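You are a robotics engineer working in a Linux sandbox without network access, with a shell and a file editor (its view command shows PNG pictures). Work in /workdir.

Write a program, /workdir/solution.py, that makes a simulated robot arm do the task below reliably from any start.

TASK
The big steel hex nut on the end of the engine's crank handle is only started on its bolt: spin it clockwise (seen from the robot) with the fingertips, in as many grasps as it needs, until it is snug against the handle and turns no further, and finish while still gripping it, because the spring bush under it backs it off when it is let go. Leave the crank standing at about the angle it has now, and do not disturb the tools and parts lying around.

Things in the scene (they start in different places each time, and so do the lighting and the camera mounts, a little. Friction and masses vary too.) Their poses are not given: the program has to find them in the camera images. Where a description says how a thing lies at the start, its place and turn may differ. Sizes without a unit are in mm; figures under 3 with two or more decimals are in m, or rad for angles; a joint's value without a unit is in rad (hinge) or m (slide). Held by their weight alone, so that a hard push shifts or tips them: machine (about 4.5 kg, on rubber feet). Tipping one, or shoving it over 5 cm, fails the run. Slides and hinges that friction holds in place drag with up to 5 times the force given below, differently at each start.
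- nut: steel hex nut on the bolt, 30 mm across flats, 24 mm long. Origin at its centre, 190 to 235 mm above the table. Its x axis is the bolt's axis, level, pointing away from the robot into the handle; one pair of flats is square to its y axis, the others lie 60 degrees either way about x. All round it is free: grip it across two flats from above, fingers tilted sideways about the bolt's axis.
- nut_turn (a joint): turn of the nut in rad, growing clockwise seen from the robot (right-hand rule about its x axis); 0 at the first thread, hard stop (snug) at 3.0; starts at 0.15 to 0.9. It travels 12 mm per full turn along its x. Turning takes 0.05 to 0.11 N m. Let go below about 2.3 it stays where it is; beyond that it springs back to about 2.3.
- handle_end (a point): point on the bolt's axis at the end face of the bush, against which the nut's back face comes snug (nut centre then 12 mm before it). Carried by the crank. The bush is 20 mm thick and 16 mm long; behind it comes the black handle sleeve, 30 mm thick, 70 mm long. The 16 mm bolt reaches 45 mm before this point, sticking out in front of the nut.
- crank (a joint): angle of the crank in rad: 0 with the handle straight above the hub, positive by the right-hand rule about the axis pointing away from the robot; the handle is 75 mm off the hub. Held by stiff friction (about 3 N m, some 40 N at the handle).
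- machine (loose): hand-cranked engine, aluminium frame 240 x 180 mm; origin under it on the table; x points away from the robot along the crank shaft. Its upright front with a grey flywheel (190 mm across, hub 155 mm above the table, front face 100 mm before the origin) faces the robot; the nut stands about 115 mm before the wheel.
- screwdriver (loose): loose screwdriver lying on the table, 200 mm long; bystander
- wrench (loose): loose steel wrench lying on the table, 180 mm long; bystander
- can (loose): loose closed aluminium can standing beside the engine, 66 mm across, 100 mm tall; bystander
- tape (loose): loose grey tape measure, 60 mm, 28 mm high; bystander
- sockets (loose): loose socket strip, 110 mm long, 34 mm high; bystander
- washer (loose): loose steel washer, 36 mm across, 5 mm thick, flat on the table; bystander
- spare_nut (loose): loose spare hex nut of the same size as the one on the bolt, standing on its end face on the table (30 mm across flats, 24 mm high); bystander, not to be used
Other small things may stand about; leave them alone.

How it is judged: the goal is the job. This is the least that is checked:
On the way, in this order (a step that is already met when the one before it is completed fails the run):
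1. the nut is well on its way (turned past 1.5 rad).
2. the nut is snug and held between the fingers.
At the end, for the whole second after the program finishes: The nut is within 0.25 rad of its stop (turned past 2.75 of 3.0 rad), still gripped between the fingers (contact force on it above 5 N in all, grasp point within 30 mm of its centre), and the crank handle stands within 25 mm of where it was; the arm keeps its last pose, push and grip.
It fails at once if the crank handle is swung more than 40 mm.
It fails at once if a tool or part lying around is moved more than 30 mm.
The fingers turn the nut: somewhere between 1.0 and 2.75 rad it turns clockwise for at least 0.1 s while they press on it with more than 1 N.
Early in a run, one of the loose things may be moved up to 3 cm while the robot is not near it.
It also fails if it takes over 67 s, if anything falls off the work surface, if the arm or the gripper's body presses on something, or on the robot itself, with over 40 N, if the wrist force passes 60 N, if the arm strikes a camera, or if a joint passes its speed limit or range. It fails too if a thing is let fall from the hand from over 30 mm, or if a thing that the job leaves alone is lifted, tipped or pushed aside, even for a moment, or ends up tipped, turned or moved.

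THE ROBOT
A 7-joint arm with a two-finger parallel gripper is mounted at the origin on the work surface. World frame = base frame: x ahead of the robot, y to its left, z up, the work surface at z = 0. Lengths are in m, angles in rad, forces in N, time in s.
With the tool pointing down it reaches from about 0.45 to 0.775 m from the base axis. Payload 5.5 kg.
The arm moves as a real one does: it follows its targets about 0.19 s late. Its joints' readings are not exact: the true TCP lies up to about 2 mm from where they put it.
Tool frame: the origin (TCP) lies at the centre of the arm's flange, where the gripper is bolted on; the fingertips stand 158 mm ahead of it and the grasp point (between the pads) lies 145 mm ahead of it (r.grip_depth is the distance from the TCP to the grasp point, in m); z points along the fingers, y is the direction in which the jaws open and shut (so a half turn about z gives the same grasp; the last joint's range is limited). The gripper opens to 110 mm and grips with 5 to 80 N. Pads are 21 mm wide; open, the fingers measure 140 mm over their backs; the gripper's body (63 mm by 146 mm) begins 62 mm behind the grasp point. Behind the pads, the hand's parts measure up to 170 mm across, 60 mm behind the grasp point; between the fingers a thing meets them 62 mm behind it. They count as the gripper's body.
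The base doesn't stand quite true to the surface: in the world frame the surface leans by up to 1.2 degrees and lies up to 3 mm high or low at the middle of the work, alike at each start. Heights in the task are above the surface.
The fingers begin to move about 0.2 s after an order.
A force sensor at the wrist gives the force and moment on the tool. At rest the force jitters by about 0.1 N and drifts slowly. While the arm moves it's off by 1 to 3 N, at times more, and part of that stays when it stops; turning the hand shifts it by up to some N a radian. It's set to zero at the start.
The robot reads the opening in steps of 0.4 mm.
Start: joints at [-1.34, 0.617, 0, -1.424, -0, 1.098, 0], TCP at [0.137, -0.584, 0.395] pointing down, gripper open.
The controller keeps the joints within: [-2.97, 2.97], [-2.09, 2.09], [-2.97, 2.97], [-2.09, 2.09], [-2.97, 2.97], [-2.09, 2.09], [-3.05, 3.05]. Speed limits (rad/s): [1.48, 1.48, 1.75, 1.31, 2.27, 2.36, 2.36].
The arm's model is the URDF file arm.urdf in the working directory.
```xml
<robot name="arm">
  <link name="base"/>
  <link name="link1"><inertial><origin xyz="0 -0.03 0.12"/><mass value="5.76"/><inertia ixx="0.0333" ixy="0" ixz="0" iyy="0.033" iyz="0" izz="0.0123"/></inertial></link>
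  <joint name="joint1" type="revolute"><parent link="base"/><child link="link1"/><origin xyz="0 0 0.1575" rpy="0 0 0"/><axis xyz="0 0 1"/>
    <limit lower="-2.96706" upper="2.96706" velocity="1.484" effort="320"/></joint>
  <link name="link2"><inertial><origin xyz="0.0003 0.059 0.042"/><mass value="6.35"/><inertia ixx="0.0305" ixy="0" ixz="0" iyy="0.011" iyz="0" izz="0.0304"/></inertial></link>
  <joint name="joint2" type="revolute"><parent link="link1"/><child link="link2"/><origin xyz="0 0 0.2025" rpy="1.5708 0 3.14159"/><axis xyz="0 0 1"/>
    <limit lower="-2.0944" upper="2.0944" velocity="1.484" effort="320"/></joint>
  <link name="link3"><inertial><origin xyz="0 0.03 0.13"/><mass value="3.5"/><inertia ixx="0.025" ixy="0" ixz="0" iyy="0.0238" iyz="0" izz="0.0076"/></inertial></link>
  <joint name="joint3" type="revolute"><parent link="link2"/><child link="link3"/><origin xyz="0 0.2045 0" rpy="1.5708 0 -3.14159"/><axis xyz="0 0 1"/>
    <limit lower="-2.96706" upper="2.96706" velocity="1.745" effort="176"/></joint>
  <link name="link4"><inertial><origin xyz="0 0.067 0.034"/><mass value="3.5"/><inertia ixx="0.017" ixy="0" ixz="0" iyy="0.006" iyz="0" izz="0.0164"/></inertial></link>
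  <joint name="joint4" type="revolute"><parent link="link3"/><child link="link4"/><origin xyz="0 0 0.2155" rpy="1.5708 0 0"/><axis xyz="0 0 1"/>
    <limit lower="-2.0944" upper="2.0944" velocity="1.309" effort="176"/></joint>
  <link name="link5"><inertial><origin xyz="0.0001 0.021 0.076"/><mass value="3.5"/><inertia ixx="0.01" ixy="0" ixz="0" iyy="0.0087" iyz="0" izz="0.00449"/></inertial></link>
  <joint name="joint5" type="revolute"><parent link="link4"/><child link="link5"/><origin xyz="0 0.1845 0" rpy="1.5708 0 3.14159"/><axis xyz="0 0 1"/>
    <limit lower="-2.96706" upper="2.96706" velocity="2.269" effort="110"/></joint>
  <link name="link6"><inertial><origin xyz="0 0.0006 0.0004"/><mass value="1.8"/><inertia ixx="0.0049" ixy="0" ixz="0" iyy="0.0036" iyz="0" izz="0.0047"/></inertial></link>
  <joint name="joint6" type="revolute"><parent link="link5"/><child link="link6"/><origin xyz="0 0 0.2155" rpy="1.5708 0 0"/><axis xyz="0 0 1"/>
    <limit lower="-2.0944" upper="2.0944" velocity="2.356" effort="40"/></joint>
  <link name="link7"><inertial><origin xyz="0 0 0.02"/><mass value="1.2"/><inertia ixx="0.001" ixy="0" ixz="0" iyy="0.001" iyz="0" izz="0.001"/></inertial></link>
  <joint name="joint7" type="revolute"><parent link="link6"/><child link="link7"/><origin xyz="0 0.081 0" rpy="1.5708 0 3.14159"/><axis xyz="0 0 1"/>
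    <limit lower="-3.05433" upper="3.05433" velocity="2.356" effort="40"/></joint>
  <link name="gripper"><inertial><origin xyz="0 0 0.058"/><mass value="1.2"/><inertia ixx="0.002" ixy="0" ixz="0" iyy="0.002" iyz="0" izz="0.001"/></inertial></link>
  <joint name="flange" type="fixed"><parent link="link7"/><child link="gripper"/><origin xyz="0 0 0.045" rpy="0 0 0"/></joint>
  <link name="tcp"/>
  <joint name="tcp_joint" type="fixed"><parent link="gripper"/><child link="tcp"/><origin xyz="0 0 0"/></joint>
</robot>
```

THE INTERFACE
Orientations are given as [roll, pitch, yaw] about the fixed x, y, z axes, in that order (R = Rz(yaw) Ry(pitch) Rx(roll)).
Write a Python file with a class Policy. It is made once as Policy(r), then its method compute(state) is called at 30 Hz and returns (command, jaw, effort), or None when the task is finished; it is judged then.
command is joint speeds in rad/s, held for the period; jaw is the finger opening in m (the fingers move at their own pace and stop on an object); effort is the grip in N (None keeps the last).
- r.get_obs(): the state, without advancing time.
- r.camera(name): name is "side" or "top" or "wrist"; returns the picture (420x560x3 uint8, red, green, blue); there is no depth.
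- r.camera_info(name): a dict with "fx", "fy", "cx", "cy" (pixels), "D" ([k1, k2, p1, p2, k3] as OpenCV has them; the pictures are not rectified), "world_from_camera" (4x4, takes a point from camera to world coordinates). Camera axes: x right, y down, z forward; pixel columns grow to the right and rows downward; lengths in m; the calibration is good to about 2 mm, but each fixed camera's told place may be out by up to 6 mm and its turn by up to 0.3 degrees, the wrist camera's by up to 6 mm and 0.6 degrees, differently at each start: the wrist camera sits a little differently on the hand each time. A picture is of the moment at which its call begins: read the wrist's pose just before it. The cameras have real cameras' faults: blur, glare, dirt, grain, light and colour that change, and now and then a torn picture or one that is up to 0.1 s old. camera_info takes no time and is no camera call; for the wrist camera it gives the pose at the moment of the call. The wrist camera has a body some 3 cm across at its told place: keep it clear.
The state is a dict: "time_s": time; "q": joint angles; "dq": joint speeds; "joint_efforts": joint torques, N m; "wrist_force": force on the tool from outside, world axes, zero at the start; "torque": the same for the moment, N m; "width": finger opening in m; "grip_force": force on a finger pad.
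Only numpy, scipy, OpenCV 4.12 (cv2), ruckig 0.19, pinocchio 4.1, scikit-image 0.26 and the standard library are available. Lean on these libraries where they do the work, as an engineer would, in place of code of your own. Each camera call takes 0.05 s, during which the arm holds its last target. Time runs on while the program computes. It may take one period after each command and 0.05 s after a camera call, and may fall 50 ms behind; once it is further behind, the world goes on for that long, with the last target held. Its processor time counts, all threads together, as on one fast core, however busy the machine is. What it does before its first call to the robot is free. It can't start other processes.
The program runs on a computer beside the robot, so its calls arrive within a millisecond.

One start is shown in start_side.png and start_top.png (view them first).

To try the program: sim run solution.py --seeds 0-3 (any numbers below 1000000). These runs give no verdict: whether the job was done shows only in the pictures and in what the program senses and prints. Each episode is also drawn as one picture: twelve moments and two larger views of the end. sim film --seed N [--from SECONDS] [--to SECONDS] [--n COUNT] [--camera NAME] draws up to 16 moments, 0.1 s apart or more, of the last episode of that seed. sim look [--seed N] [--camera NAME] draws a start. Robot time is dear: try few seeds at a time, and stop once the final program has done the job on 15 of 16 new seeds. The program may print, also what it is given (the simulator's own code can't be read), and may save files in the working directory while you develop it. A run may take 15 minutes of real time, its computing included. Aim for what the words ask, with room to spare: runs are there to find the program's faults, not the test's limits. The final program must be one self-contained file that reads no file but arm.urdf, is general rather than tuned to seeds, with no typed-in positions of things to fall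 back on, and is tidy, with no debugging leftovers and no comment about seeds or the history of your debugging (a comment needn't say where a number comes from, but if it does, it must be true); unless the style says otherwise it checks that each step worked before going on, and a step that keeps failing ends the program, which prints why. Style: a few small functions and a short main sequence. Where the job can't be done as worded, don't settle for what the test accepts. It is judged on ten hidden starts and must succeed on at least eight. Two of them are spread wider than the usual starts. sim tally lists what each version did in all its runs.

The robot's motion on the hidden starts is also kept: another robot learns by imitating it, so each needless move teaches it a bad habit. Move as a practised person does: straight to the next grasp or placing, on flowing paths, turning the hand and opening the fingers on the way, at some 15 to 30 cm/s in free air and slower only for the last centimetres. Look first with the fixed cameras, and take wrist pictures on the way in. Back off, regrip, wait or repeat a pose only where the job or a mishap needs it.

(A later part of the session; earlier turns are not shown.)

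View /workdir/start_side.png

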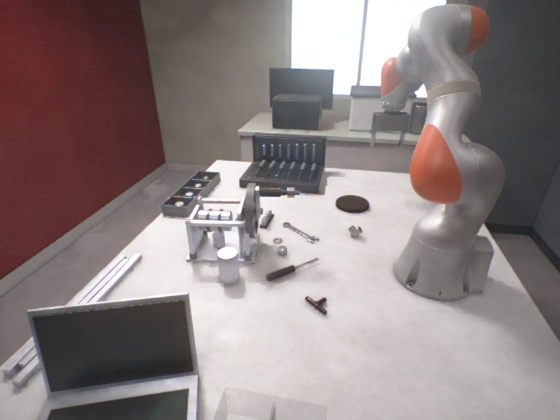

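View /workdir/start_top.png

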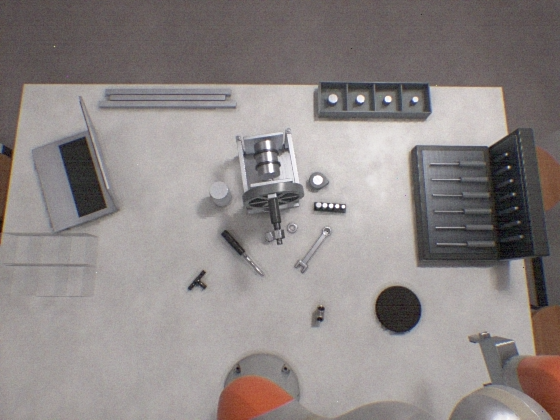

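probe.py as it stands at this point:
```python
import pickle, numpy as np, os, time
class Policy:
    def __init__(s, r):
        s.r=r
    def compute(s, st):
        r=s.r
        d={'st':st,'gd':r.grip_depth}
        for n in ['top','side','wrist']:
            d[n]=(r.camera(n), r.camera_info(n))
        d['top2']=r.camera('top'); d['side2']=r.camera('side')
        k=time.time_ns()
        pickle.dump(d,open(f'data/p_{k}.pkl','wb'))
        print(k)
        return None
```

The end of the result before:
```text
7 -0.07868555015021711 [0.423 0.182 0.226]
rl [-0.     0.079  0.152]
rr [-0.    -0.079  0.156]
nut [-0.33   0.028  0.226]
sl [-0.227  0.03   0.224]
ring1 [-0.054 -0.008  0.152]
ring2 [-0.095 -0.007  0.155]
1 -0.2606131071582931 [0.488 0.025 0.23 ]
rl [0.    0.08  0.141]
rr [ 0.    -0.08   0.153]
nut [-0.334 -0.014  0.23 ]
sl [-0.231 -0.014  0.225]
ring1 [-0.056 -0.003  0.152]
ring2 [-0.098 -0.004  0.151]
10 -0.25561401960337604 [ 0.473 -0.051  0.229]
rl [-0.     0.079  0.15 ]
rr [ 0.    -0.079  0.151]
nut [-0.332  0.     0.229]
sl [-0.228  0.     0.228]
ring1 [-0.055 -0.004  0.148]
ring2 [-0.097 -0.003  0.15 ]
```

```bash
cd /workdir; cat > vis.py <<'E'
import cv2, numpy as np
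from scipy.spatial.transform import Rotation
cv2.setNumThreads(1)
X, Y, Z = np.eye(3)
def rot(axis, a): return cv2.Rodrigues(np.asarray(axis,float)*a)[0]

class Picture:
    def __init__(s, rgb, info):
        s.K = np.array([[info['fx'],0,info['cx']],[0,info['fy'],info['cy']],[0,0,1]])
        s.pose = np.array(info['world_from_camera'])
        grey = cv2.cvtColor(rgb, cv2.COLOR_RGB2GRAY).astype(np.float32)
        if np.any(info['D']): grey = cv2.undistort(grey, s.K, np.array(info['D']))
        s.rgb=cv2.undistort(rgb, s.K, np.array(info['D']))
        grey = np.log(cv2.GaussianBlur(grey,(0,0),0.7) + 0.25*grey.mean())
        gx, gy = (cv2.Scharr(grey, cv2.CV_32F, *d, scale=1/32) for d in ((1,0),(0,1)))
        s.grad = cv2.merge([gx,gy])
        n = gx*gx+gy*gy+0.025**2
        s.grain = cv2.GaussianBlur(cv2.merge([(gx*gx-gy*gy)/n, 2*gx*gy/n]),(0,0),1.2)
    def homog(s,P): return (P-s.pose[:3,3])@s.pose[:3,:3]@s.K.T
    def project(s,P):
        h=s.homog(P); return h[...,:2]/h[...,2:]
    def normals(s,P,T):
        d=s.project(P+1e-4*T)-s.project(P)
        return d[:,::-1]*[-1,1]/np.linalg.norm(d,axis=1,keepdims=True)
    def sweep(s,P,T,shifts):
        n=s.normals(P+shifts.mean(0),T)
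        w=np.c_[n[:,0]**2-n[:,1]**2,2*n[:,0]*n[:,1]].astype(np.float32)
        a=s.homog(P).astype(np.float32).T; b=(shifts@s.pose[:3,:3]@s.K.T).astype(np.float32).T
        u,v,z=b[:,:,None]+a[:,None,:]
        f=cv2.remap(s.grain,u/z,v/z,cv2.INTER_NEAREST)
        return f.reshape(len(shifts),-1)@w.ravel()/len(P)

def line(a,b,n):
    a,b=np.array(a,float),np.array(b,float);t=(np.arange(n)[:,None]+.5)/n
    return np.c_[a+t*(b-a),np.tile((b-a)/np.linalg.norm(b-a),(n,1))]
def arc(c,r,mid,half,n):
    a=mid+half*((np.arange(n)+.5)*2/n-1)
    return np.c_[c+r*np.c_[0*a,-np.sin(a),np.cos(a)],0*a,-np.cos(a),-np.sin(a)]
def radial(a): return np.array([0,-np.sin(a),np.cos(a)])
def bearing(c,eye):
    d=eye-c;return np.arctan2(-d[1],d[2]),np.hypot(d[1],d[2])
def flanks(c,r,x0,x1,eye,n):
    a,d=bearing(c,eye);h=np.arccos(r/d)
    return [line(c+r*radial(a+s*h)+x0*X,c+r*radial(a+s*h)+x1*X,n) for s in(-1,1)]
G=dict(wx0=-.1,wx1=-.074,wr=.095,ry0=.071,ry1=.087,rz=.148,dz=.114,dr=.033,rr=.037,r1=.062,r2=.020,bz=.012,by=.09,bx=.12,he=-.198,wi=.078)
HUB=np.array([0,0,.155])
def body_edges(eye,G=G):
    a,_=bearing(HUB,eye);e=[]
    for x in (G['wx0'],G['wx1']): e.append(arc(HUB+x*X,G['wr'],a,1.45,16))
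    for s in(-1,1):
        e+=flanks(np.array([0,s*(G['ry0']+G['ry1'])/2,G['rz']]),(G['ry1']-G['ry0'])/2,-.05,.11,eye,8)
    c=np.array([0,0,G['dz']]);a,_=bearing(c,eye)
    for x in(G['r1'],G['r2']):
        for dx in(-.004,.004): e.append(arc(c+(x+dx)*X,G['rr'],a,1.1,4))
    e+=flanks(c,G['dr'],-.01,.09,eye,5)
    return np.vstack(e)
def handle_edges(eye,crank,G=G):
    c=HUB+.075*radial(crank)+G['he']*X
    return np.vstack(flanks(c,.015,.018,.084,eye,8)+flanks(c,.01,-.002,.014,eye,2)+flanks(c,.016,-.027,-.007,eye,2))
def place(E,R,p): return E[:,:3]@R.T+p,E[:,3:]@R.T
def eye_of(pic,R,p): return (pic.pose[:3,3]-p)@R

def coarse(top,side,nc=4):
    gx,gy=np.meshgrid(np.arange(.5,.95,.008),np.arange(-.4,.4,.008),indexing='ij')
    sh=np.c_[gx.ravel(),gy.ravel(),0*gx.ravel()]
    yaws=np.arange(-1.05,1.06,.075);S=[]
    for yaw in yaws:
        R=rot(Z,yaw);S.append(top.sweep(*place(body_edges(eye_of(top,R,sh.mean(0))),R,0),sh))
    S=np.array(S);best=S.max(0);out=[]
    for _ in range(nc):
        k=best.argmax();out.append((sh[k],yaws[S[:,k].argmax()],best[k]));best[np.linalg.norm(sh-sh[k],axis=1)<.025]=-1
    return out
def draw(pic,P,c,half=80,z=4):
    u=pic.project(c);im=cv2.resize(cv2.getRectSubPix(pic.rgb,(2*half,2*half),tuple(map(float,u))),None,fx=z,fy=z,interpolation=cv2.INTER_CUBIC)
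    im=(255*(im/np.percentile(im,99.5))**.8).clip(0,255).astype(np.uint8)
    for p in (pic.project(P)-u+half)*z-.5: cv2.circle(im,(int(round(p[0])),int(round(p[1]))),1,(255,0,0),-1)
    return im[...,::-1]
def sheet(t,n,name='pics/s.png'):
    t=t+[0*t[0]]*(-len(t)%n);cv2.imwrite(name,np.vstack([np.hstack(t[k:k+n]) for k in range(0,len(t),n)]))
if __name__=='__main__':
    import glob,pickle,time
    np.set_printoptions(precision=3,suppress=True);t=[];t2=[]
    for f in sorted(glob.glob('data/p_*')):
        d=pickle.load(open(f,'rb'));t0=time.process_time()
        top,side=Picture(*d['top']),Picture(*d['side'])
        o=coarse(top,side);print(time.process_time()-t0,*[np.r_[p[:2],y,s] for p,y,s in o])
        p,yaw,_=o[0];R=rot(Z,yaw)
        for pic,l in((top,t),(side,t2)):l.append(draw(pic,place(body_edges(eye_of(pic,R,p)),R,p)[0],p+[-.05,0,.12],80,3))
    sheet(t,4);sheet(t2,4,'pics/s2.png')
E
OMP_NUM_THREADS=1 python vis.py
```

View /workdir/pics/s.png

```text
0.5308942419999999 [ 0.652 -0.112 -0.225  0.332] [ 0.684 -0.128 -0.225  0.191] [ 0.612 -0.112 -0.075  0.182] [ 0.548 -0.104 -0.15   0.173]
0.5896039430000002 [ 0.7   -0.016 -0.225  0.407] [0.62  0.392 0.15  0.275] [ 0.652 -0.008 -0.225  0.247] [ 0.732 -0.024 -0.225  0.228]
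0.4311521519999999 [0.652 0.24  0.375 0.371] [0.684 0.256 0.375 0.221] [0.62  0.232 0.3   0.201] [0.66  0.216 0.3   0.2  ]
0.32556486000000007 [ 0.708 -0.064 -0.     0.35 ] [ 0.74  -0.064 -0.     0.24 ] [ 0.66  -0.224 -0.     0.174] [ 0.668 -0.072  0.15   0.172]
0.35409788900000017 [ 0.748 -0.064 -0.525  0.303] [ 0.716 -0.04  -0.675  0.228] [ 0.764 -0.096  0.975  0.194] [ 0.692 -0.064 -0.75   0.186]
0.34208823099999996 [ 0.708  0.176 -0.     0.421] [ 0.66   0.184 -0.075  0.277] [0.652 0.392 0.375 0.248] [0.74  0.176 0.075 0.237]
0.329277952 [ 0.62  -0.104 -0.     0.322] [ 0.58  -0.096 -0.075  0.242] [ 0.66  -0.104  0.075  0.227] [ 0.612 -0.08  -0.     0.18 ]
0.34846830399999984 [ 0.636  0.136 -0.075  0.459] [ 0.636  0.104 -0.15   0.308] [ 0.596  0.128 -0.     0.239] [ 0.604  0.104 -0.15   0.234]
0.3338778409999996 [0.652 0.128 0.15  0.374] [0.684 0.136 0.15  0.256] [0.62  0.128 0.15  0.216] [0.644 0.168 0.3   0.179]
0.37843285000000026 [0.652 0.08  0.525 0.356] [0.684 0.096 0.45  0.217] [0.628 0.064 0.525 0.203] [0.668 0.04  0.375 0.173]
0.38130833300000067 [ 0.684 -0.104 -0.225  0.293] [ 0.524  0.    -0.9    0.207] [ 0.548  0.016 -0.825  0.2  ] [ 0.924 -0.256  0.075  0.197]
0.37786433500000083 [0.668 0.128 0.075 0.289] [0.7   0.128 0.15  0.192] [0.628 0.12  0.15  0.176] [ 0.5   -0.392 -0.075  0.139]
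```

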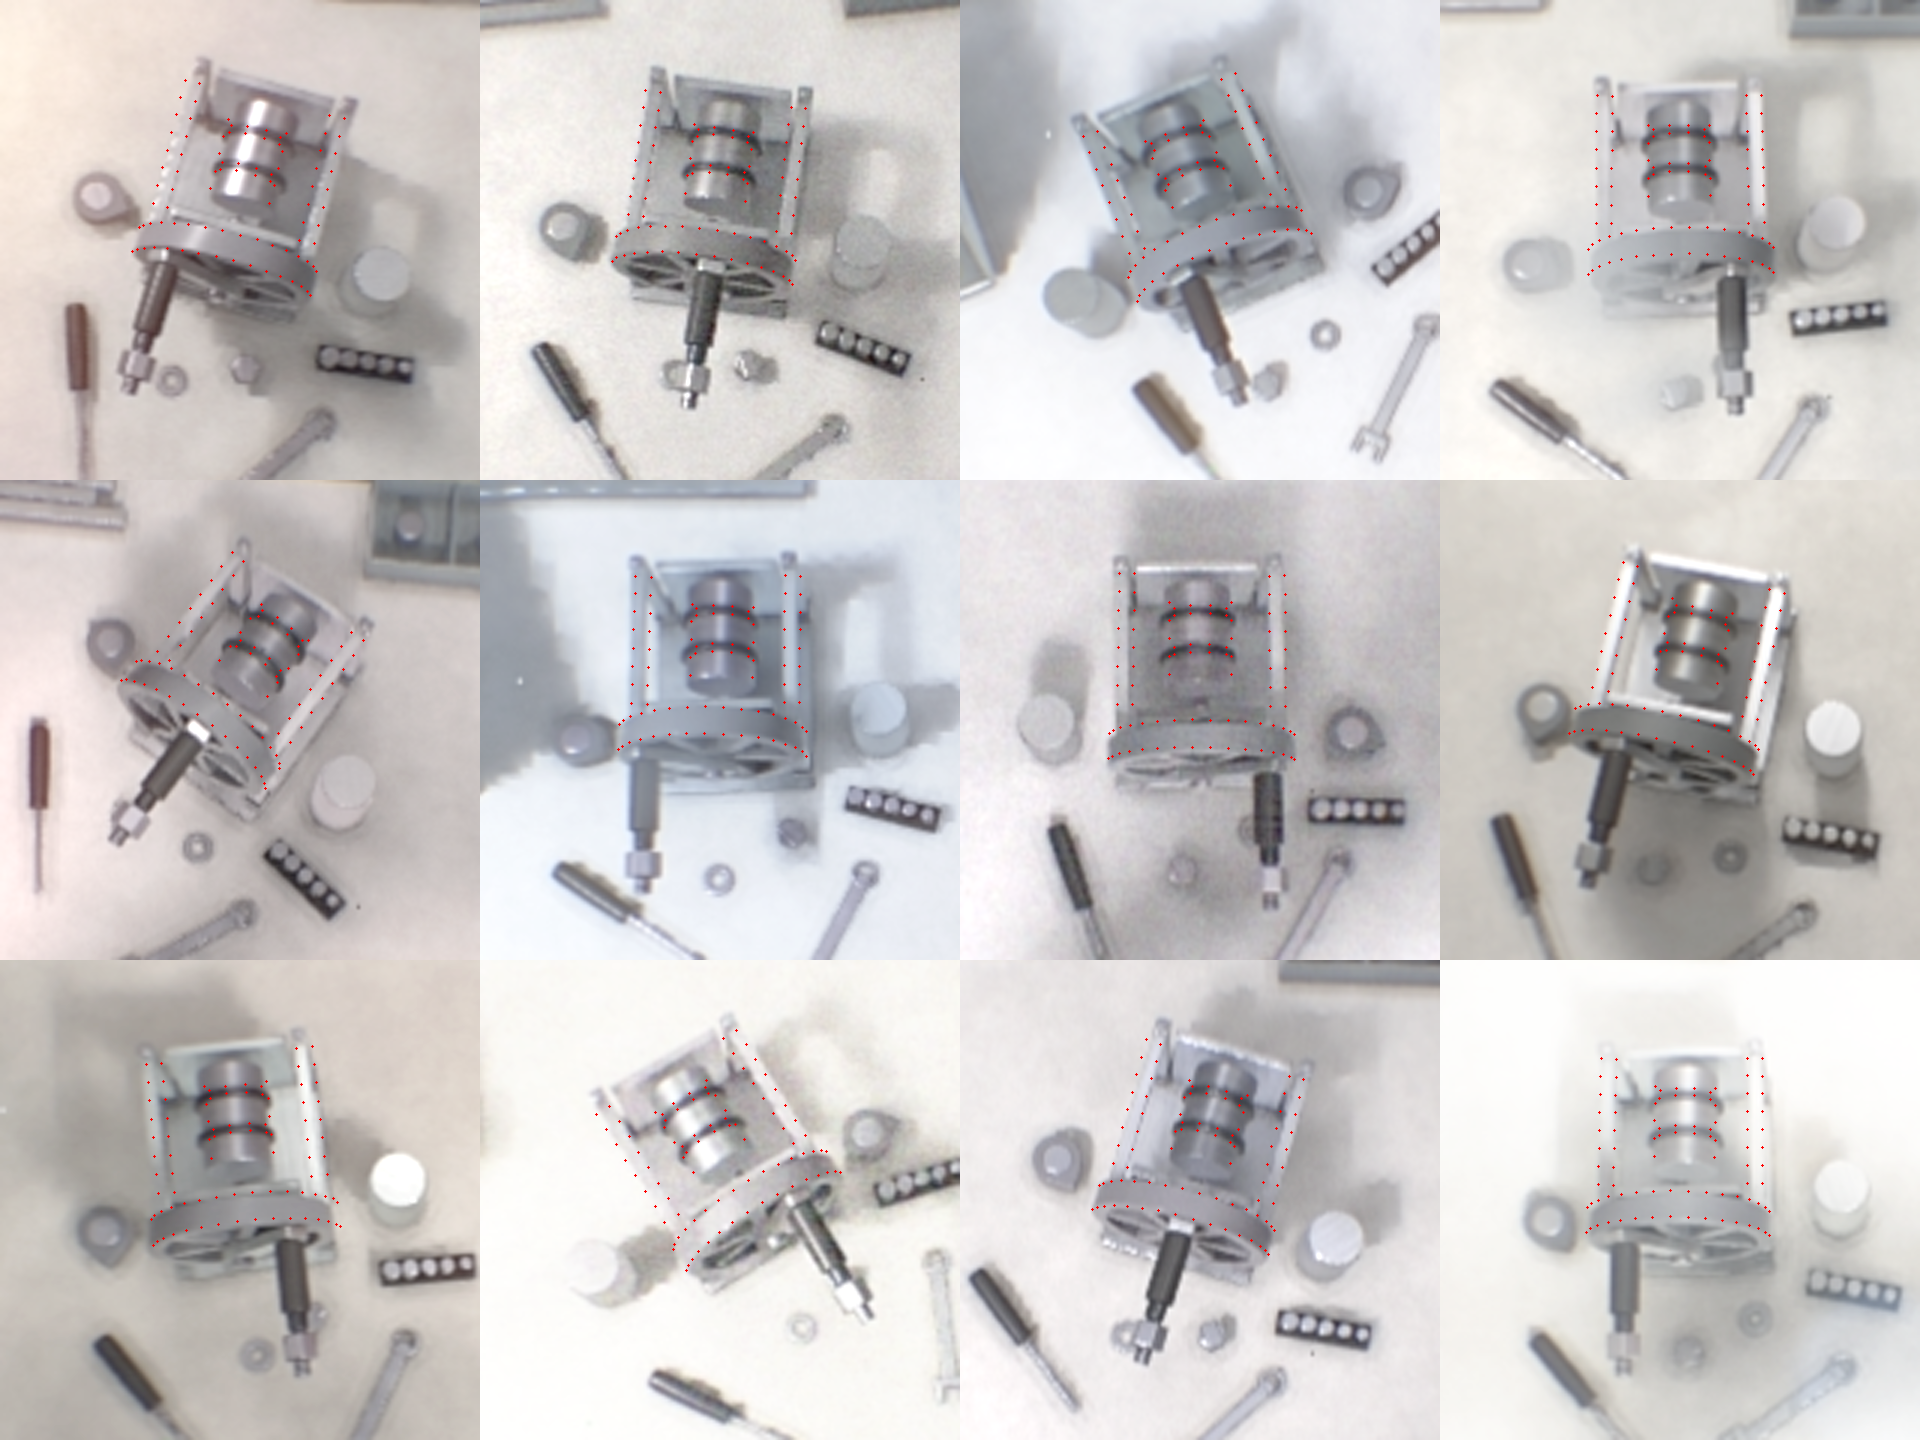

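```bash
cd /workdir; cat > kin.py <<'E'
import numpy as np, pinocchio as pin, pickle, glob
from vis import rot,X,Y,Z,radial
np.set_printoptions(precision=3,suppress=True,linewidth=150)
m=pin.buildModelFromUrdf('arm.urdf');dt=m.createData();F=m.getFrameId('tcp')
q0=np.array([-1.34,.617,0,-1.424,0,1.098,0]);LIM=np.array([2.97,2.09,2.97,2.09,2.97,2.09,3.05])
def fk(q):
    pin.framesForwardKinematics(m,dt,q);return dt.oMf[F].homogeneous.copy()
def step(q,R,p,g=.05):
    J=pin.computeFrameJacobian(m,dt,q,F,pin.LOCAL_WORLD_ALIGNED);T=fk(q)
    e=np.r_[p-T[:3,3],pin.log3(R@T[:3,:3].T)]
    Ji=J.T@np.linalg.inv(J@J.T+1e-5*np.eye(6))
    pull=-np.sign(q)*np.maximum(abs(q)-(LIM-.35),0)*3; pull[2]-=.3*q[2]
    return q+Ji@e+(np.eye(7)-Ji@J)@pull*g,np.linalg.norm(e)
if __name__=='__main__':
    T=fk(q0);print(T)
    d=pickle.load(open(sorted(glob.glob('data/p_*'))[0],'rb'));print(np.linalg.inv(fk(d['st']['q']))@d['wrist'][1]['world_from_camera'])
    D=np.diag([1,-1,-1.]) if (T[:3,0]@T[:3,3])>0 else np.diag([-1,1,-1.])
    for ox,oy,yaw,cr in [(.652,-.112,-.225,-.9),(.652,.24,.375,-.7),(.748,-.064,-.525,0),(.62,-.104,0,1),(.636,.136,-.075,-.5),(.652,.08,.525,.4),(.6,0,.6,0),(.6,0,-.6,0),(.6,.2,-.5,0),(.6,0,0,0),(.8,.2,-.6,0),(.58,-.2,.6,1)]:
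      c=np.array([ox,oy,.155])+rot(Z,yaw)@(.075*radial(cr)-.215*X)
      for pitch in (0,-.15,.15):
        out=[]
        for s in(-1,1):
            q=q0.copy();q[0]=np.arctan2(c[1],c[0]);ok=None
            for th in np.arange(0,91,1):
                R=rot(Z,yaw)@rot(X,np.radians(s*th))@rot(Y,pitch)@D
                for _ in range(10 if th==0 else 2):q,e=step(q,R,c-.145*R[:,2])
                if (abs(q)>LIM-.03).any():break
                ok=s*th
                if th==60:q60=q.copy()
            out+=[ok,int(np.argmax(abs(q)-LIM))+1]
        print(c,yaw,pitch,out,q60)
E
python kin.py
```

```text
[[-0.229  0.973  0.001  0.137]
 [ 0.973  0.229 -0.003 -0.584]
 [-0.003  0.    -1.     0.395]
 [ 0.     0.     0.     1.   ]]
[[-0.     0.951  0.309 -0.08 ]
 [-1.    -0.001  0.    -0.02 ]
 [ 0.    -0.309  0.951  0.019]
 [ 0.     0.     0.     1.   ]]
[ 0.456 -0.007  0.202] -0.225 0 [np.int64(-90), 6, np.int64(90), 4] [-0.695  0.701  0.208 -1.929  0.955  1.167 -0.983]
[ 0.456 -0.007  0.202] -0.225 -0.15 [np.int64(-90), 6, np.int64(8), 4] [ 0.603  0.775 -0.198 -1.765 -0.779  1.327  1.047]
[ 0.456 -0.007  0.202] -0.225 0.15 [np.int64(-90), 6, np.int64(90), 4] [-0.646  0.753  0.191 -1.814  0.834  1.284 -0.883]
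[0.434 0.206 0.212] 0.375 0 [np.int64(-90), 6, np.int64(90), 4] [-0.177  0.751  0.205 -1.767  0.851  1.279 -0.908]
[0.434 0.206 0.212] 0.375 -0.15 [np.int64(-90), 4, np.int64(90), 4] [-0.233  0.704  0.232 -1.885  0.973  1.16  -1.012]
[0.434 0.206 0.212] 0.375 0.15 [np.int64(-90), 6, np.int64(90), 6] [-0.127  0.807  0.191 -1.648  0.747  1.403 -0.826]
[0.562 0.044 0.23 ] -0.525 0 [np.int64(-76), 6, np.int64(90), 4] [-0.615  0.665  0.342 -1.916  1.254  0.875 -0.834]
[0.562 0.044 0.23 ] -0.525 -0.15 [np.int64(-90), 6, np.int64(90), 4] [-0.733  0.648  0.505 -2.031  1.448  0.685 -1.027]
[0.562 0.044 0.23 ] -0.525 0.15 [np.int64(-64), 6, np.int64(90), 4] [-0.56   0.716  0.273 -1.792  1.103  1.037 -0.703]
[ 0.405 -0.167  0.196] 0 0 [np.int64(-19), 4, np.int64(90), 6] [-0.901  0.854  0.171 -1.601  0.573  1.522 -1.022]
[ 0.405 -0.167  0.196] 0 -0.15 [None, 4, None, 4] [-0.901  0.854  0.171 -1.601  0.573  1.522 -1.022]
[ 0.405 -0.167  0.196] 0 0.15 [np.int64(-90), 4, np.int64(90), 6] [-0.841  0.9    0.166 -1.504  0.484  1.625 -0.971]
[0.424 0.188 0.221] -0.075 0 [np.int64(-90), 6, np.int64(34), 4] [ 0.867  0.875 -0.161 -1.461 -0.541  1.648  0.988]
[0.424 0.188 0.221] -0.075 -0.15 [np.int64(-90), 6, np.int64(11), 4] [ 0.925  0.83  -0.166 -1.562 -0.633  1.547  1.042]
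[0.424 0.188 0.221] -0.075 0.15 [np.int64(-90), 6, np.int64(90), 4] [-0.247  0.636  0.176 -1.981  1.061  1.147 -0.885]
[ 0.481 -0.053  0.224] 0.525 0 [np.int64(-33), 4, np.int64(88), 6] [-0.502  0.942  0.164 -1.309  0.473  1.762 -0.996]
[ 0.481 -0.053  0.224] 0.525 -0.15 [np.int64(-17), 4, np.int64(90), 6] [-0.561  0.898  0.17  -1.408  0.562  1.661 -1.035]
[ 0.481 -0.053  0.224] 0.525 0.15 [np.int64(-90), 4, np.int64(77), 6] [-0.451  0.991  0.175 -1.214  0.379  1.863 -0.965]
[ 0.423 -0.121  0.23 ] 0.6 0 [np.int64(-11), 4, np.int64(78), 6] [-0.601  0.908  0.139 -1.358  0.342  1.831 -1.142]
[ 0.423 -0.121  0.23 ] 0.6 -0.15 [np.int64(-4), 4, np.int64(86), 6] [-0.659  0.875  0.134 -1.431  0.438  1.757 -1.169]
[ 0.423 -0.121  0.23 ] 0.6 0.15 [np.int64(-20), 4, np.int64(71), 6] [-0.545  0.942  0.147 -1.292  0.245  1.904 -1.126]
[0.423 0.121 0.23 ] -0.6 0 [np.int64(-78), 6, np.int64(11), 4] [ 0.601  0.908 -0.139 -1.358 -0.342  1.831  1.142]
[0.423 0.121 0.23 ] -0.6 -0.15 [np.int64(-86), 6, np.int64(4), 4] [ 0.659  0.875 -0.134 -1.431 -0.438  1.757  1.17 ]
[0.423 0.121 0.23 ] -0.6 0.15 [np.int64(-71), 6, np.int64(20), 4] [ 0.545  0.942 -0.147 -1.292 -0.245  1.904  1.126]
[0.411 0.303 0.23 ] -0.5 0 [np.int64(-58), 6, np.int64(25), 4] [ 0.545  0.942 -0.147 -1.292 -0.245  1.904  1.126]
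[0.411 0.303 0.23 ] -0.5 -0.15 [np.int64(-63), 6, np.int64(21), 4] [ 0.912  1.079 -0.187 -1.014 -0.302  2.006  1.164]
[0.411 0.303 0.23 ] -0.5 0.15 [np.int64(-54), 6, np.int64(31), 4] [ 0.912  1.079 -0.187 -1.014 -0.302  2.006  1.164]
[0.385 0.    0.23 ] 0 0 [None, 4, None, 4] [ 0.912  1.079 -0.187 -1.014 -0.302  2.006  1.164]
[0.385 0.    0.23 ] 0 -0.15 [None, 4, None, 4] [ 0.912  1.079 -0.187 -1.014 -0.302  2.006  1.164]
[0.385 0.    0.23 ] 0 0.15 [np.int64(-90), 4, np.int64(90), 4] [-0.571  0.659  0.092 -1.878  0.717  1.442 -0.985]
[0.623 0.321 0.23 ] -0.6 0 [np.int64(-26), 6, np.int64(90), 2] [-0.512  1.083  1.129 -1.811  0.72  -0.096 -0.239]
[0.623 0.321 0.23 ] -0.6 -0.15 [np.int64(-31), 6, np.int64(90), 4] [-0.395  0.943  0.985 -1.883  0.155 -0.285  0.485]
[0.623 0.321 0.23 ] -0.6 0.15 [np.int64(-22), 6, np.int64(90), 4] [-0.265  0.847  0.654 -1.718  1.351  0.421 -0.634]
[ 0.438 -0.373  0.196] 0.6 0 [np.int64(-37), 4, np.int64(48), 6] [-0.265  0.847  0.654 -1.718  1.351  0.421 -0.634]
[ 0.438 -0.373  0.196] 0.6 -0.15 [np.int64(-34), 4, np.int64(50), 6] [-0.265  0.847  0.654 -1.718  1.351  0.421 -0.634]
[ 0.438 -0.373  0.196] 0.6 0.15 [np.int64(-42), 4, np.int64(45), 6] [-0.265  0.847  0.654 -1.718  1.351  0.421 -0.634]
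```

```bash
cd /workdir; python - <<'E'
s=open('vis.py').read().split("if __name__")[0]
s+='''
def snap(pic,P,T,reach):
    uv=pic.project(P);n=pic.normals(P,T);t=np.arange(-reach-.5,reach+.6,.5)
    m=(uv[:,None]+t[:,None]*n[:,None]).astype(np.float32)
    g=np.abs((cv2.remap(pic.grad,m,None,cv2.INTER_LINEAR)*n[:,None]).sum(2))
    a,b,c=g[:,:-2],g[:,1:-1],g[:,2:]
    k=(np.where((b>=a)&(b>c),np.sqrt(b),0)*np.exp(-.7*(t[1:-1]/reach)**2)).argmax(1);i=np.arange(len(P))
    a,b,c=a[i,k],b[i,k],c[i,k];ok=(b>=a)&(b>c)
    off=t[1:-1][k]+.25*(c-a)/np.where(ok,2*b-a-c,1)
    return uv+off[:,None]*n,n,ok*b*b/(b*b+.025**2)
def fit(model,x0,sigma,reaches):
    x=x0.copy()
    for reach in reaches:
        v=model(x);hits=[snap(*e,reach) for e in v]
        def res(v): return np.concatenate([((pic.project(P)-h[0])*h[1]).sum(1) for (pic,P,_),h in zip(v,hits)])
        r=res(v);J=np.array([res(model(x+d))-r for d in np.diag(sigma)*.01]).T/.01
        w0=np.concatenate([h[2] for h in hits]);z=(x-x0)/sigma;d=0*z
        for _ in range(4):
            w=w0/(1+((r+J@d)/(.25*reach))**2)
            H=J.T*w@J+np.eye(len(x));d=-np.linalg.solve(H,J.T@(w*r)+z)
        x=x+d*sigma
    return x,w.mean(),np.linalg.inv(H)*np.outer(sigma,sigma)
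def engine_view(pic,x):
    R=rot(Z,x[3]);eye=eye_of(pic,R,x[:3])
    return (pic,*place(np.vstack([body_edges(eye),handle_edges(eye,x[4])]),R,x[:3]))
def find_engine(top,side):
    out=[]
    for p,yaw,_ in coarse(top,side,2):
        R=rot(Z,yaw);cr=np.arange(-1.4,1.41,.04);sh=np.array([R@radial(c)*.075 for c in cr])-.075*Z
        s=sum(w*pic.sweep(*place(handle_edges(eye_of(pic,R,p),0),R,p),sh) for pic,w in((top,1),(side,.5)))
        out.append(fit(lambda x:[engine_view(top,x),engine_view(side,x)],np.r_[p,yaw,cr[s.argmax()]],np.array([.01,.01,.005,.05,.1]),(3,3,2,1.5)))
    print([round(o[1],2) for o in out])
    return max(out,key=lambda o:o[1])[0]
if __name__=='__main__':
    import glob,pickle,time
    np.set_printoptions(precision=3,suppress=True);t=[];t2=[]
    for f in sorted(glob.glob('data/p_*')):
        d=pickle.load(open(f,'rb'));t0=time.process_time()
        top,side=Picture(*d['top']),Picture(*d['side'])
        x=find_engine(top,side);print(x,time.process_time()-t0)
        for pic,l in((top,t),(side,t2)):l.append(draw(pic,engine_view(pic,x)[1],x[:3]+[-.05,0,.15],80,3))
    sheet(t[:6]+t2[:6]+t[6:]+t2[6:],6)
'''
open('vis.py','w').write(s)
E
OMP_NUM_THREADS=1 python vis.py
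```

View /workdir/pics/s.png

```text
[np.float64(0.39), np.float64(0.26)]
[ 0.652 -0.117  0.002 -0.242 -0.928] 0.6377996459999999
[np.float64(0.41), np.float64(0.09)]
[ 0.7   -0.017 -0.003 -0.248  0.159] 0.677772327
[np.float64(0.36), np.float64(0.25)]
[ 0.652  0.242  0.004  0.374 -0.332] 0.5610523059999999
[np.float64(0.32), np.float64(0.22)]
[ 0.707 -0.066 -0.005  0.012  0.637] 0.5820375809999998
[np.float64(0.35), np.float64(0.21)]
[ 0.748 -0.061 -0.005 -0.538  0.217] 0.47737376499999984
[np.float64(0.38), np.float64(0.17)]
[ 0.709  0.179 -0.002  0.019 -0.885] 0.436001176
[np.float64(0.36), np.float64(0.24)]
[ 0.617 -0.1    0.003  0.018  1.06 ] 0.6106986379999997
[np.float64(0.37), np.float64(0.21)]
[ 0.635  0.137 -0.001 -0.089 -0.356] 0.5436803899999996
[np.float64(0.36), np.float64(0.23)]
[0.646 0.131 0.004 0.159 0.657] 0.5266394290000003
[np.float64(0.37), np.float64(0.25)]
[ 0.651  0.078 -0.006  0.515  0.426] 0.4693446840000002
[np.float64(0.35), np.float64(0.15)]
[ 0.685 -0.105 -0.002 -0.253  0.021] 0.5308272800000005
[np.float64(0.28), np.float64(0.21)]
[ 0.666  0.127  0.002  0.066 -0.634] 0.5776056660000002
```

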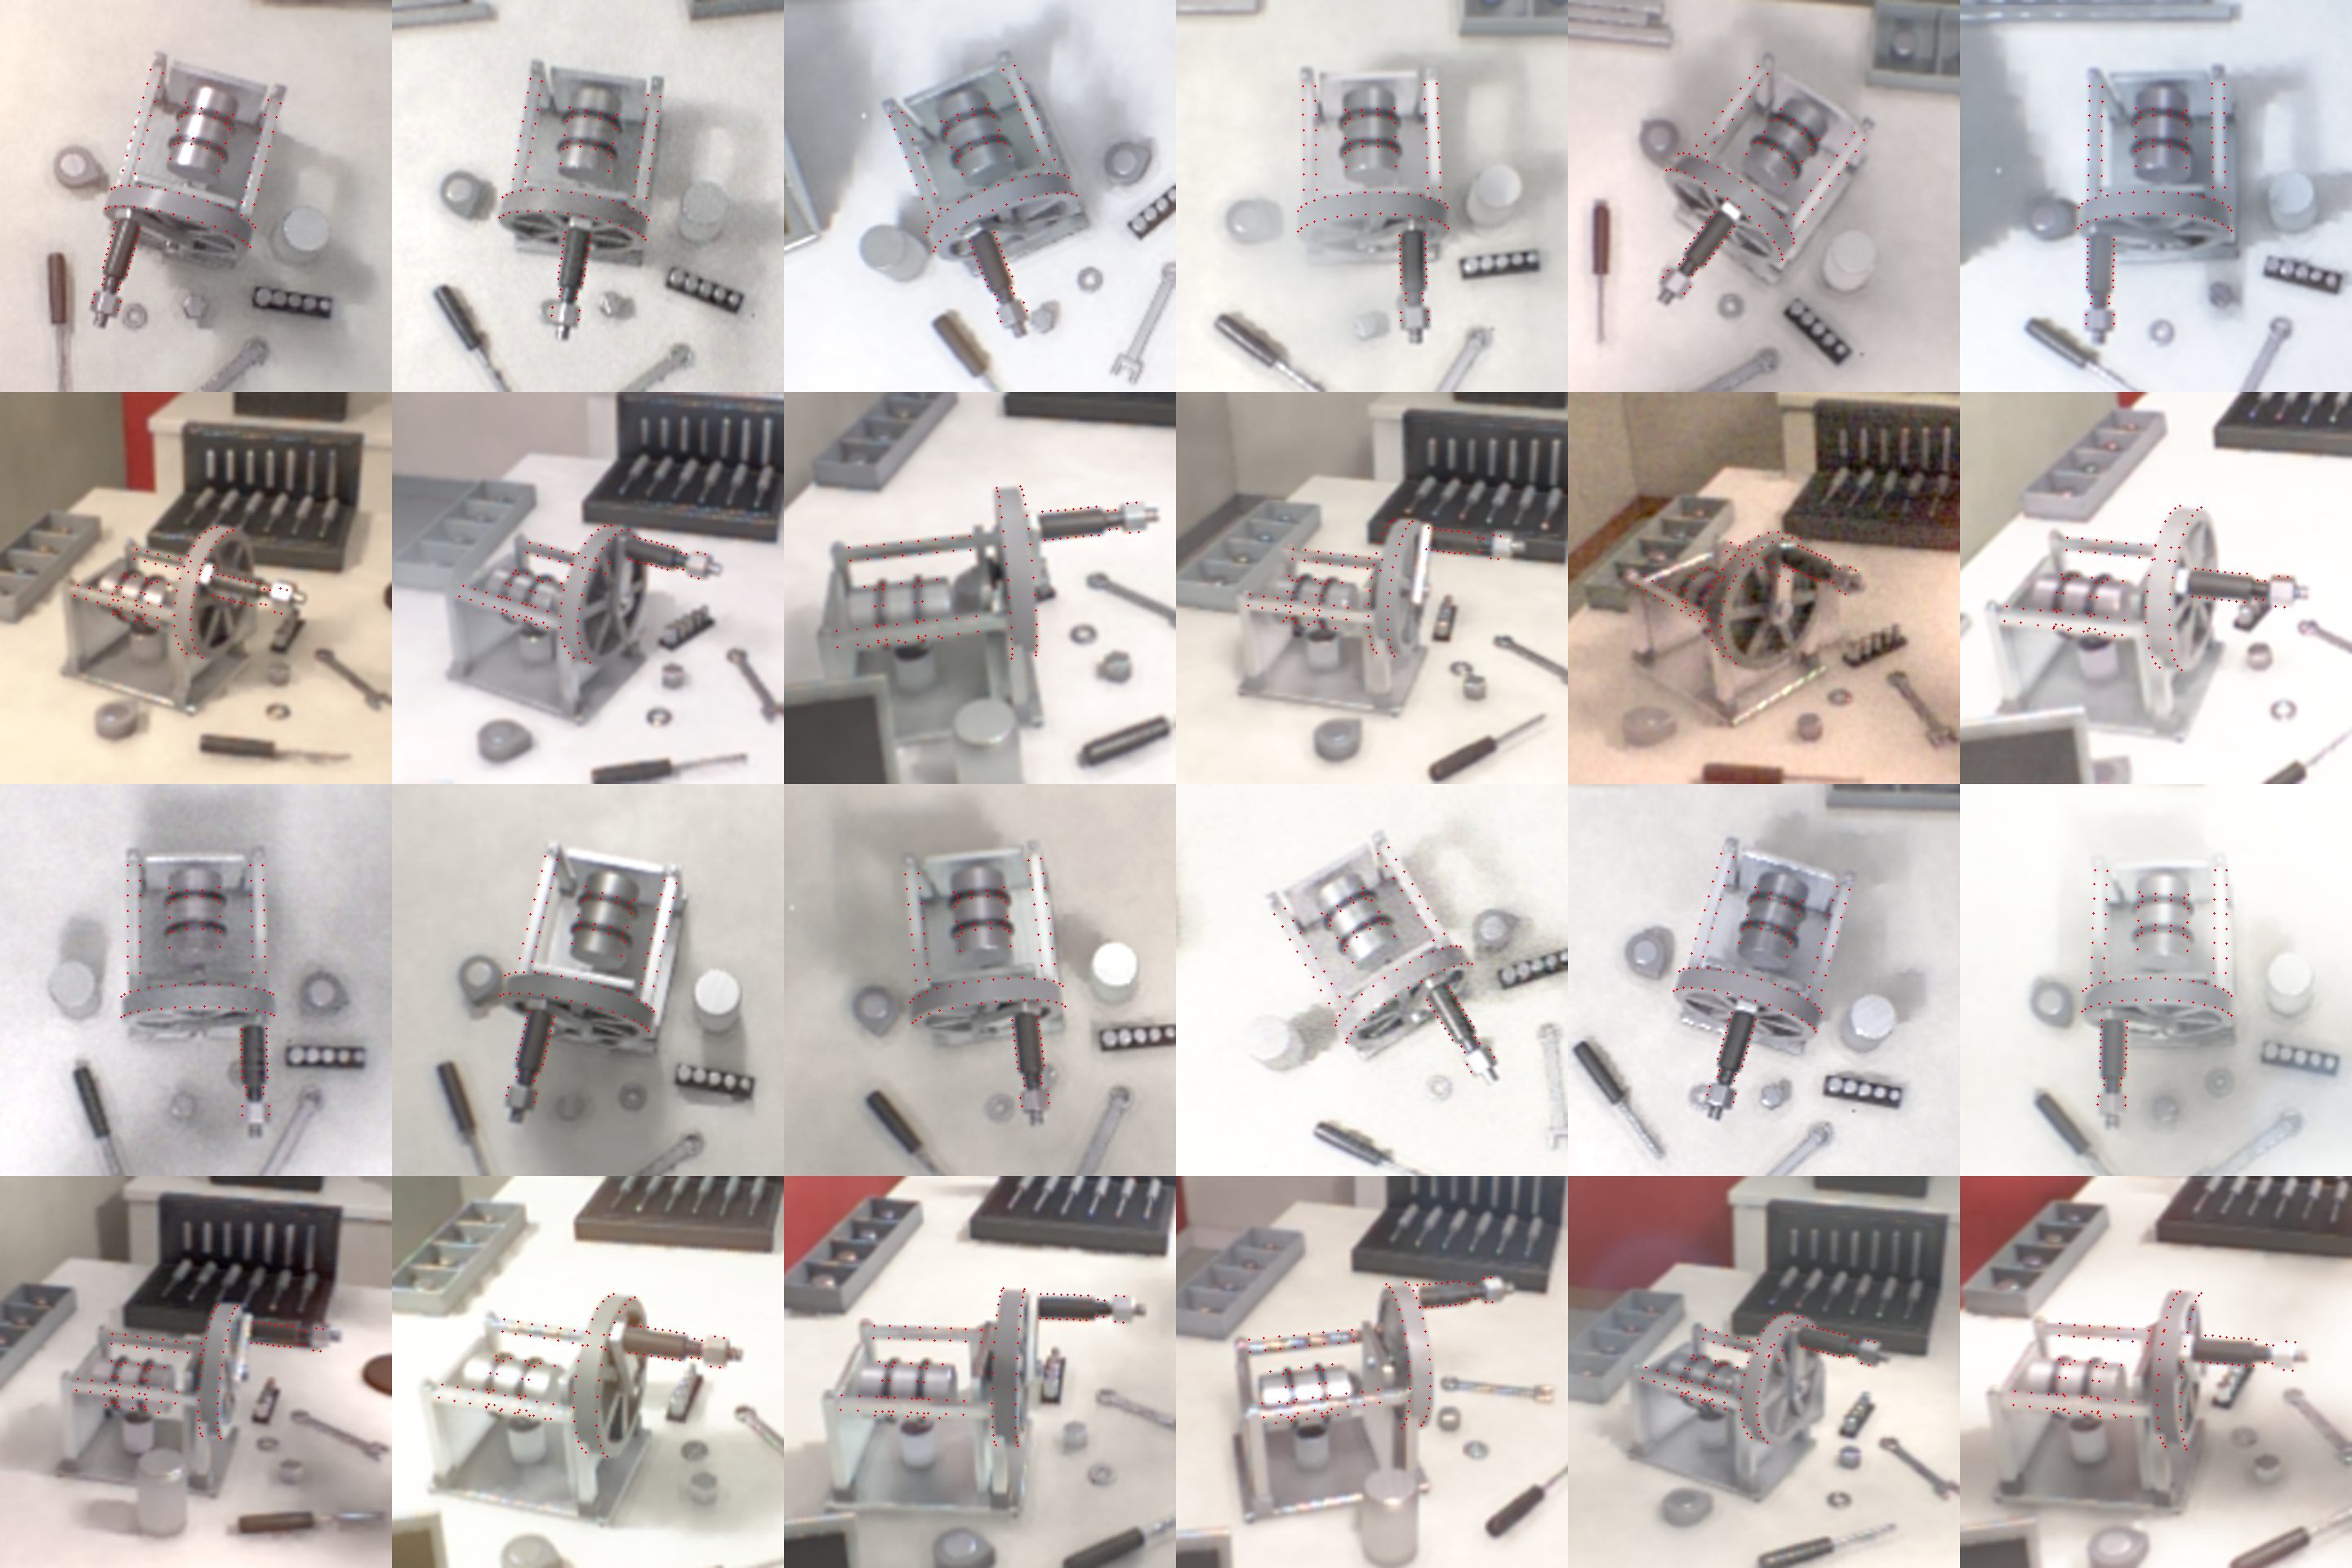

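```bash
cd /workdir; cat > tail.py <<'E'

import pinocchio as pin, pickle, time
from ruckig import Ruckig, InputParameter, OutputParameter, Result, Synchronization
DT=1/30
LIM=np.array([2.97,2.09,2.97,2.09,2.97,2.09,3.05]);VMAX=np.array([1.48,1.48,1.75,1.31,2.27,2.36,2.36])
m=pin.buildModelFromUrdf('arm.urdf');dat=m.createData();F=m.getFrameId('tcp')
def fk(q):
    pin.framesForwardKinematics(m,dat,q);return dat.oMf[F].homogeneous.copy()
def step(q,R,p,g=.05):
    J=pin.computeFrameJacobian(m,dat,q,F,pin.LOCAL_WORLD_ALIGNED);T=fk(q)
    e=np.r_[p-T[:3,3],pin.log3(R@T[:3,:3].T)]
    Ji=J.T@np.linalg.inv(J@J.T+1e-5*np.eye(6))
    pull=-np.sign(q)*np.maximum(abs(q)-(LIM-.35),0)*3; pull[2]-=.3*q[2]
    return q+Ji@e+(np.eye(7)-Ji@J)@pull*g
def pose(g):
    r,az,z,yaw,pitch,tilt,off=g
    R=rot(Z,yaw)@rot(X,tilt)@rot(Y,pitch)@np.diag([-1.,1,-1])
    return R,np.array([r*np.cos(az),r*np.sin(az),z])-(.145+off)*R[:,2]
class Policy:
    def __init__(s,r):
        s.r=r;s.gen=s.main();s.log=[];s.pics=[]
    def compute(s,st):
        s.st=st;return next(s.gen,None)
    def go(s,g,jaw=.11,every=0,rest=0):
        s.inp.target_position=list(g);k=0
        while rest>=0:
            res=s.otg.update(s.inp,s.out);s.out.pass_to_input(s.inp)
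            if every and k%every==every-1:s.shot()
            k+=1
            v=np.clip((step(s.q,*pose(s.out.new_position))-s.q)/DT,-.8*VMAX,.8*VMAX);s.q=np.clip(s.q+v*DT,-LIM,LIM)
            s.log.append((s.st,s.q.copy(),np.array(s.out.new_position),jaw))
            yield v,jaw,20
            if res==Result.Finished:rest-=1
    def shot(s):
        o=s.r.get_obs();i=s.r.camera_info('wrist');s.pics.append((s.r.camera('wrist'),i,o,np.array(s.out.new_position)))
    def main(s):
        r=s.r;raw=[(r.camera(n),r.camera_info(n)) for n in('top','side')]
        x=find_engine(*[Picture(*a) for a in raw])
        s.q=s.st['q'].copy();T=fk(s.q);p=T[:3,3]+.145*T[:3,2]
        s.otg=Ruckig(7,DT);s.inp=InputParameter(7);s.out=OutputParameter(7)
        s.inp.current_position=[np.hypot(*p[:2]),np.arctan2(p[1],p[0]),p[2],np.arctan2(-T[1,0],-T[0,0]),0,0,0]
        s.inp.max_velocity=[.2,.5,.2,1,.5,.9,.15];s.inp.max_acceleration=[.5,1,.5,2,1,2,.5];s.inp.max_jerk=[3,6,3,10,6,10,3]
        s.inp.synchronization=Synchronization.No
        c=x[:3]+HUB+rot(Z,x[3])@(.075*radial(x[4])-.215*X)
        g=np.array([np.hypot(*c[:2]),np.arctan2(c[1],c[0]),c[2],x[3],.15,0,.11])
        yield from s.go(g,every=10,rest=10);s.shot()
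        g[6]=.05
        yield from s.go(g,every=10,rest=10);s.shot()
        g[6]=0;g[5]=-.5
        yield from s.go(g,every=10,rest=10);s.shot()
        g[5]=.5
        yield from s.go(g,jaw=.07,every=20,rest=10);s.shot()
        k=time.time_ns();print(k,x);pickle.dump(dict(raw=raw,x=x,pics=s.pics,log=s.log),open(f'data/w_{k}.pkl','wb'))
E
(python -c "print(open('vis.py').read().split('if __name__')[0])"; cat tail.py) > probe.py; sim run probe.py --seeds 0-3
```

```text
seed 0: ran (10.99 s, 0.31 s of it while the program computed)
  peaks (forces smoothed over 0.04 s; joint_speed as a share of its limit): {'wrist_N': 2.58, 'joint_speed': 0.42}
  printed:
    [np.float64(0.32), np.float64(0.22)]
    1799217578972919999 [ 0.70704246 -0.06598912 -0.00487768  0.01207052  0.63692678]
seed 1: ran (12.44 s, 0.29 s of it while the program computed)
  peaks (forces smoothed over 0.04 s; joint_speed as a share of its limit): {'wrist_N': 2.68, 'joint_speed': 0.42}
  printed:
    [np.float64(0.36), np.float64(0.25)]
    1799217581187136994 [ 0.65201235  0.24223053  0.00359181  0.37449598 -0.33241222]
seed 2: ran (11.68 s, 0.33 s of it while the program computed)
  peaks (forces smoothed over 0.04 s; joint_speed as a share of its limit): {'wrist_N': 2.64, 'joint_speed': 0.44}
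  printed:
    [np.float64(0.41), np.float64(0.09)]
    1799217579620204443 [ 0.70039872 -0.01701711 -0.00277123 -0.24820815  0.15935401]
seed 3: ran (11.54 s, 0.33 s of it while the program computed)
  peaks (forces smoothed over 0.04 s; joint_speed as a share of its limit): {'wrist_N': 2.77, 'joint_speed': 0.48}
  printed:
    [np.float64(0.39), np.float64(0.26)]
    1799217578681162979 [ 0.65230048 -0.11718266  0.00177093 -0.24157995 -0.92822987]
seed 0 drawn, picture: /workdir/pics/film_16_0.png
seed 1 drawn, picture: /workdir/pics/film_16_1.png
seed 2 drawn, picture: /workdir/pics/film_16_2.png
seed 3 drawn, picture: /workdir/pics/film_16_3.png
4 run
```

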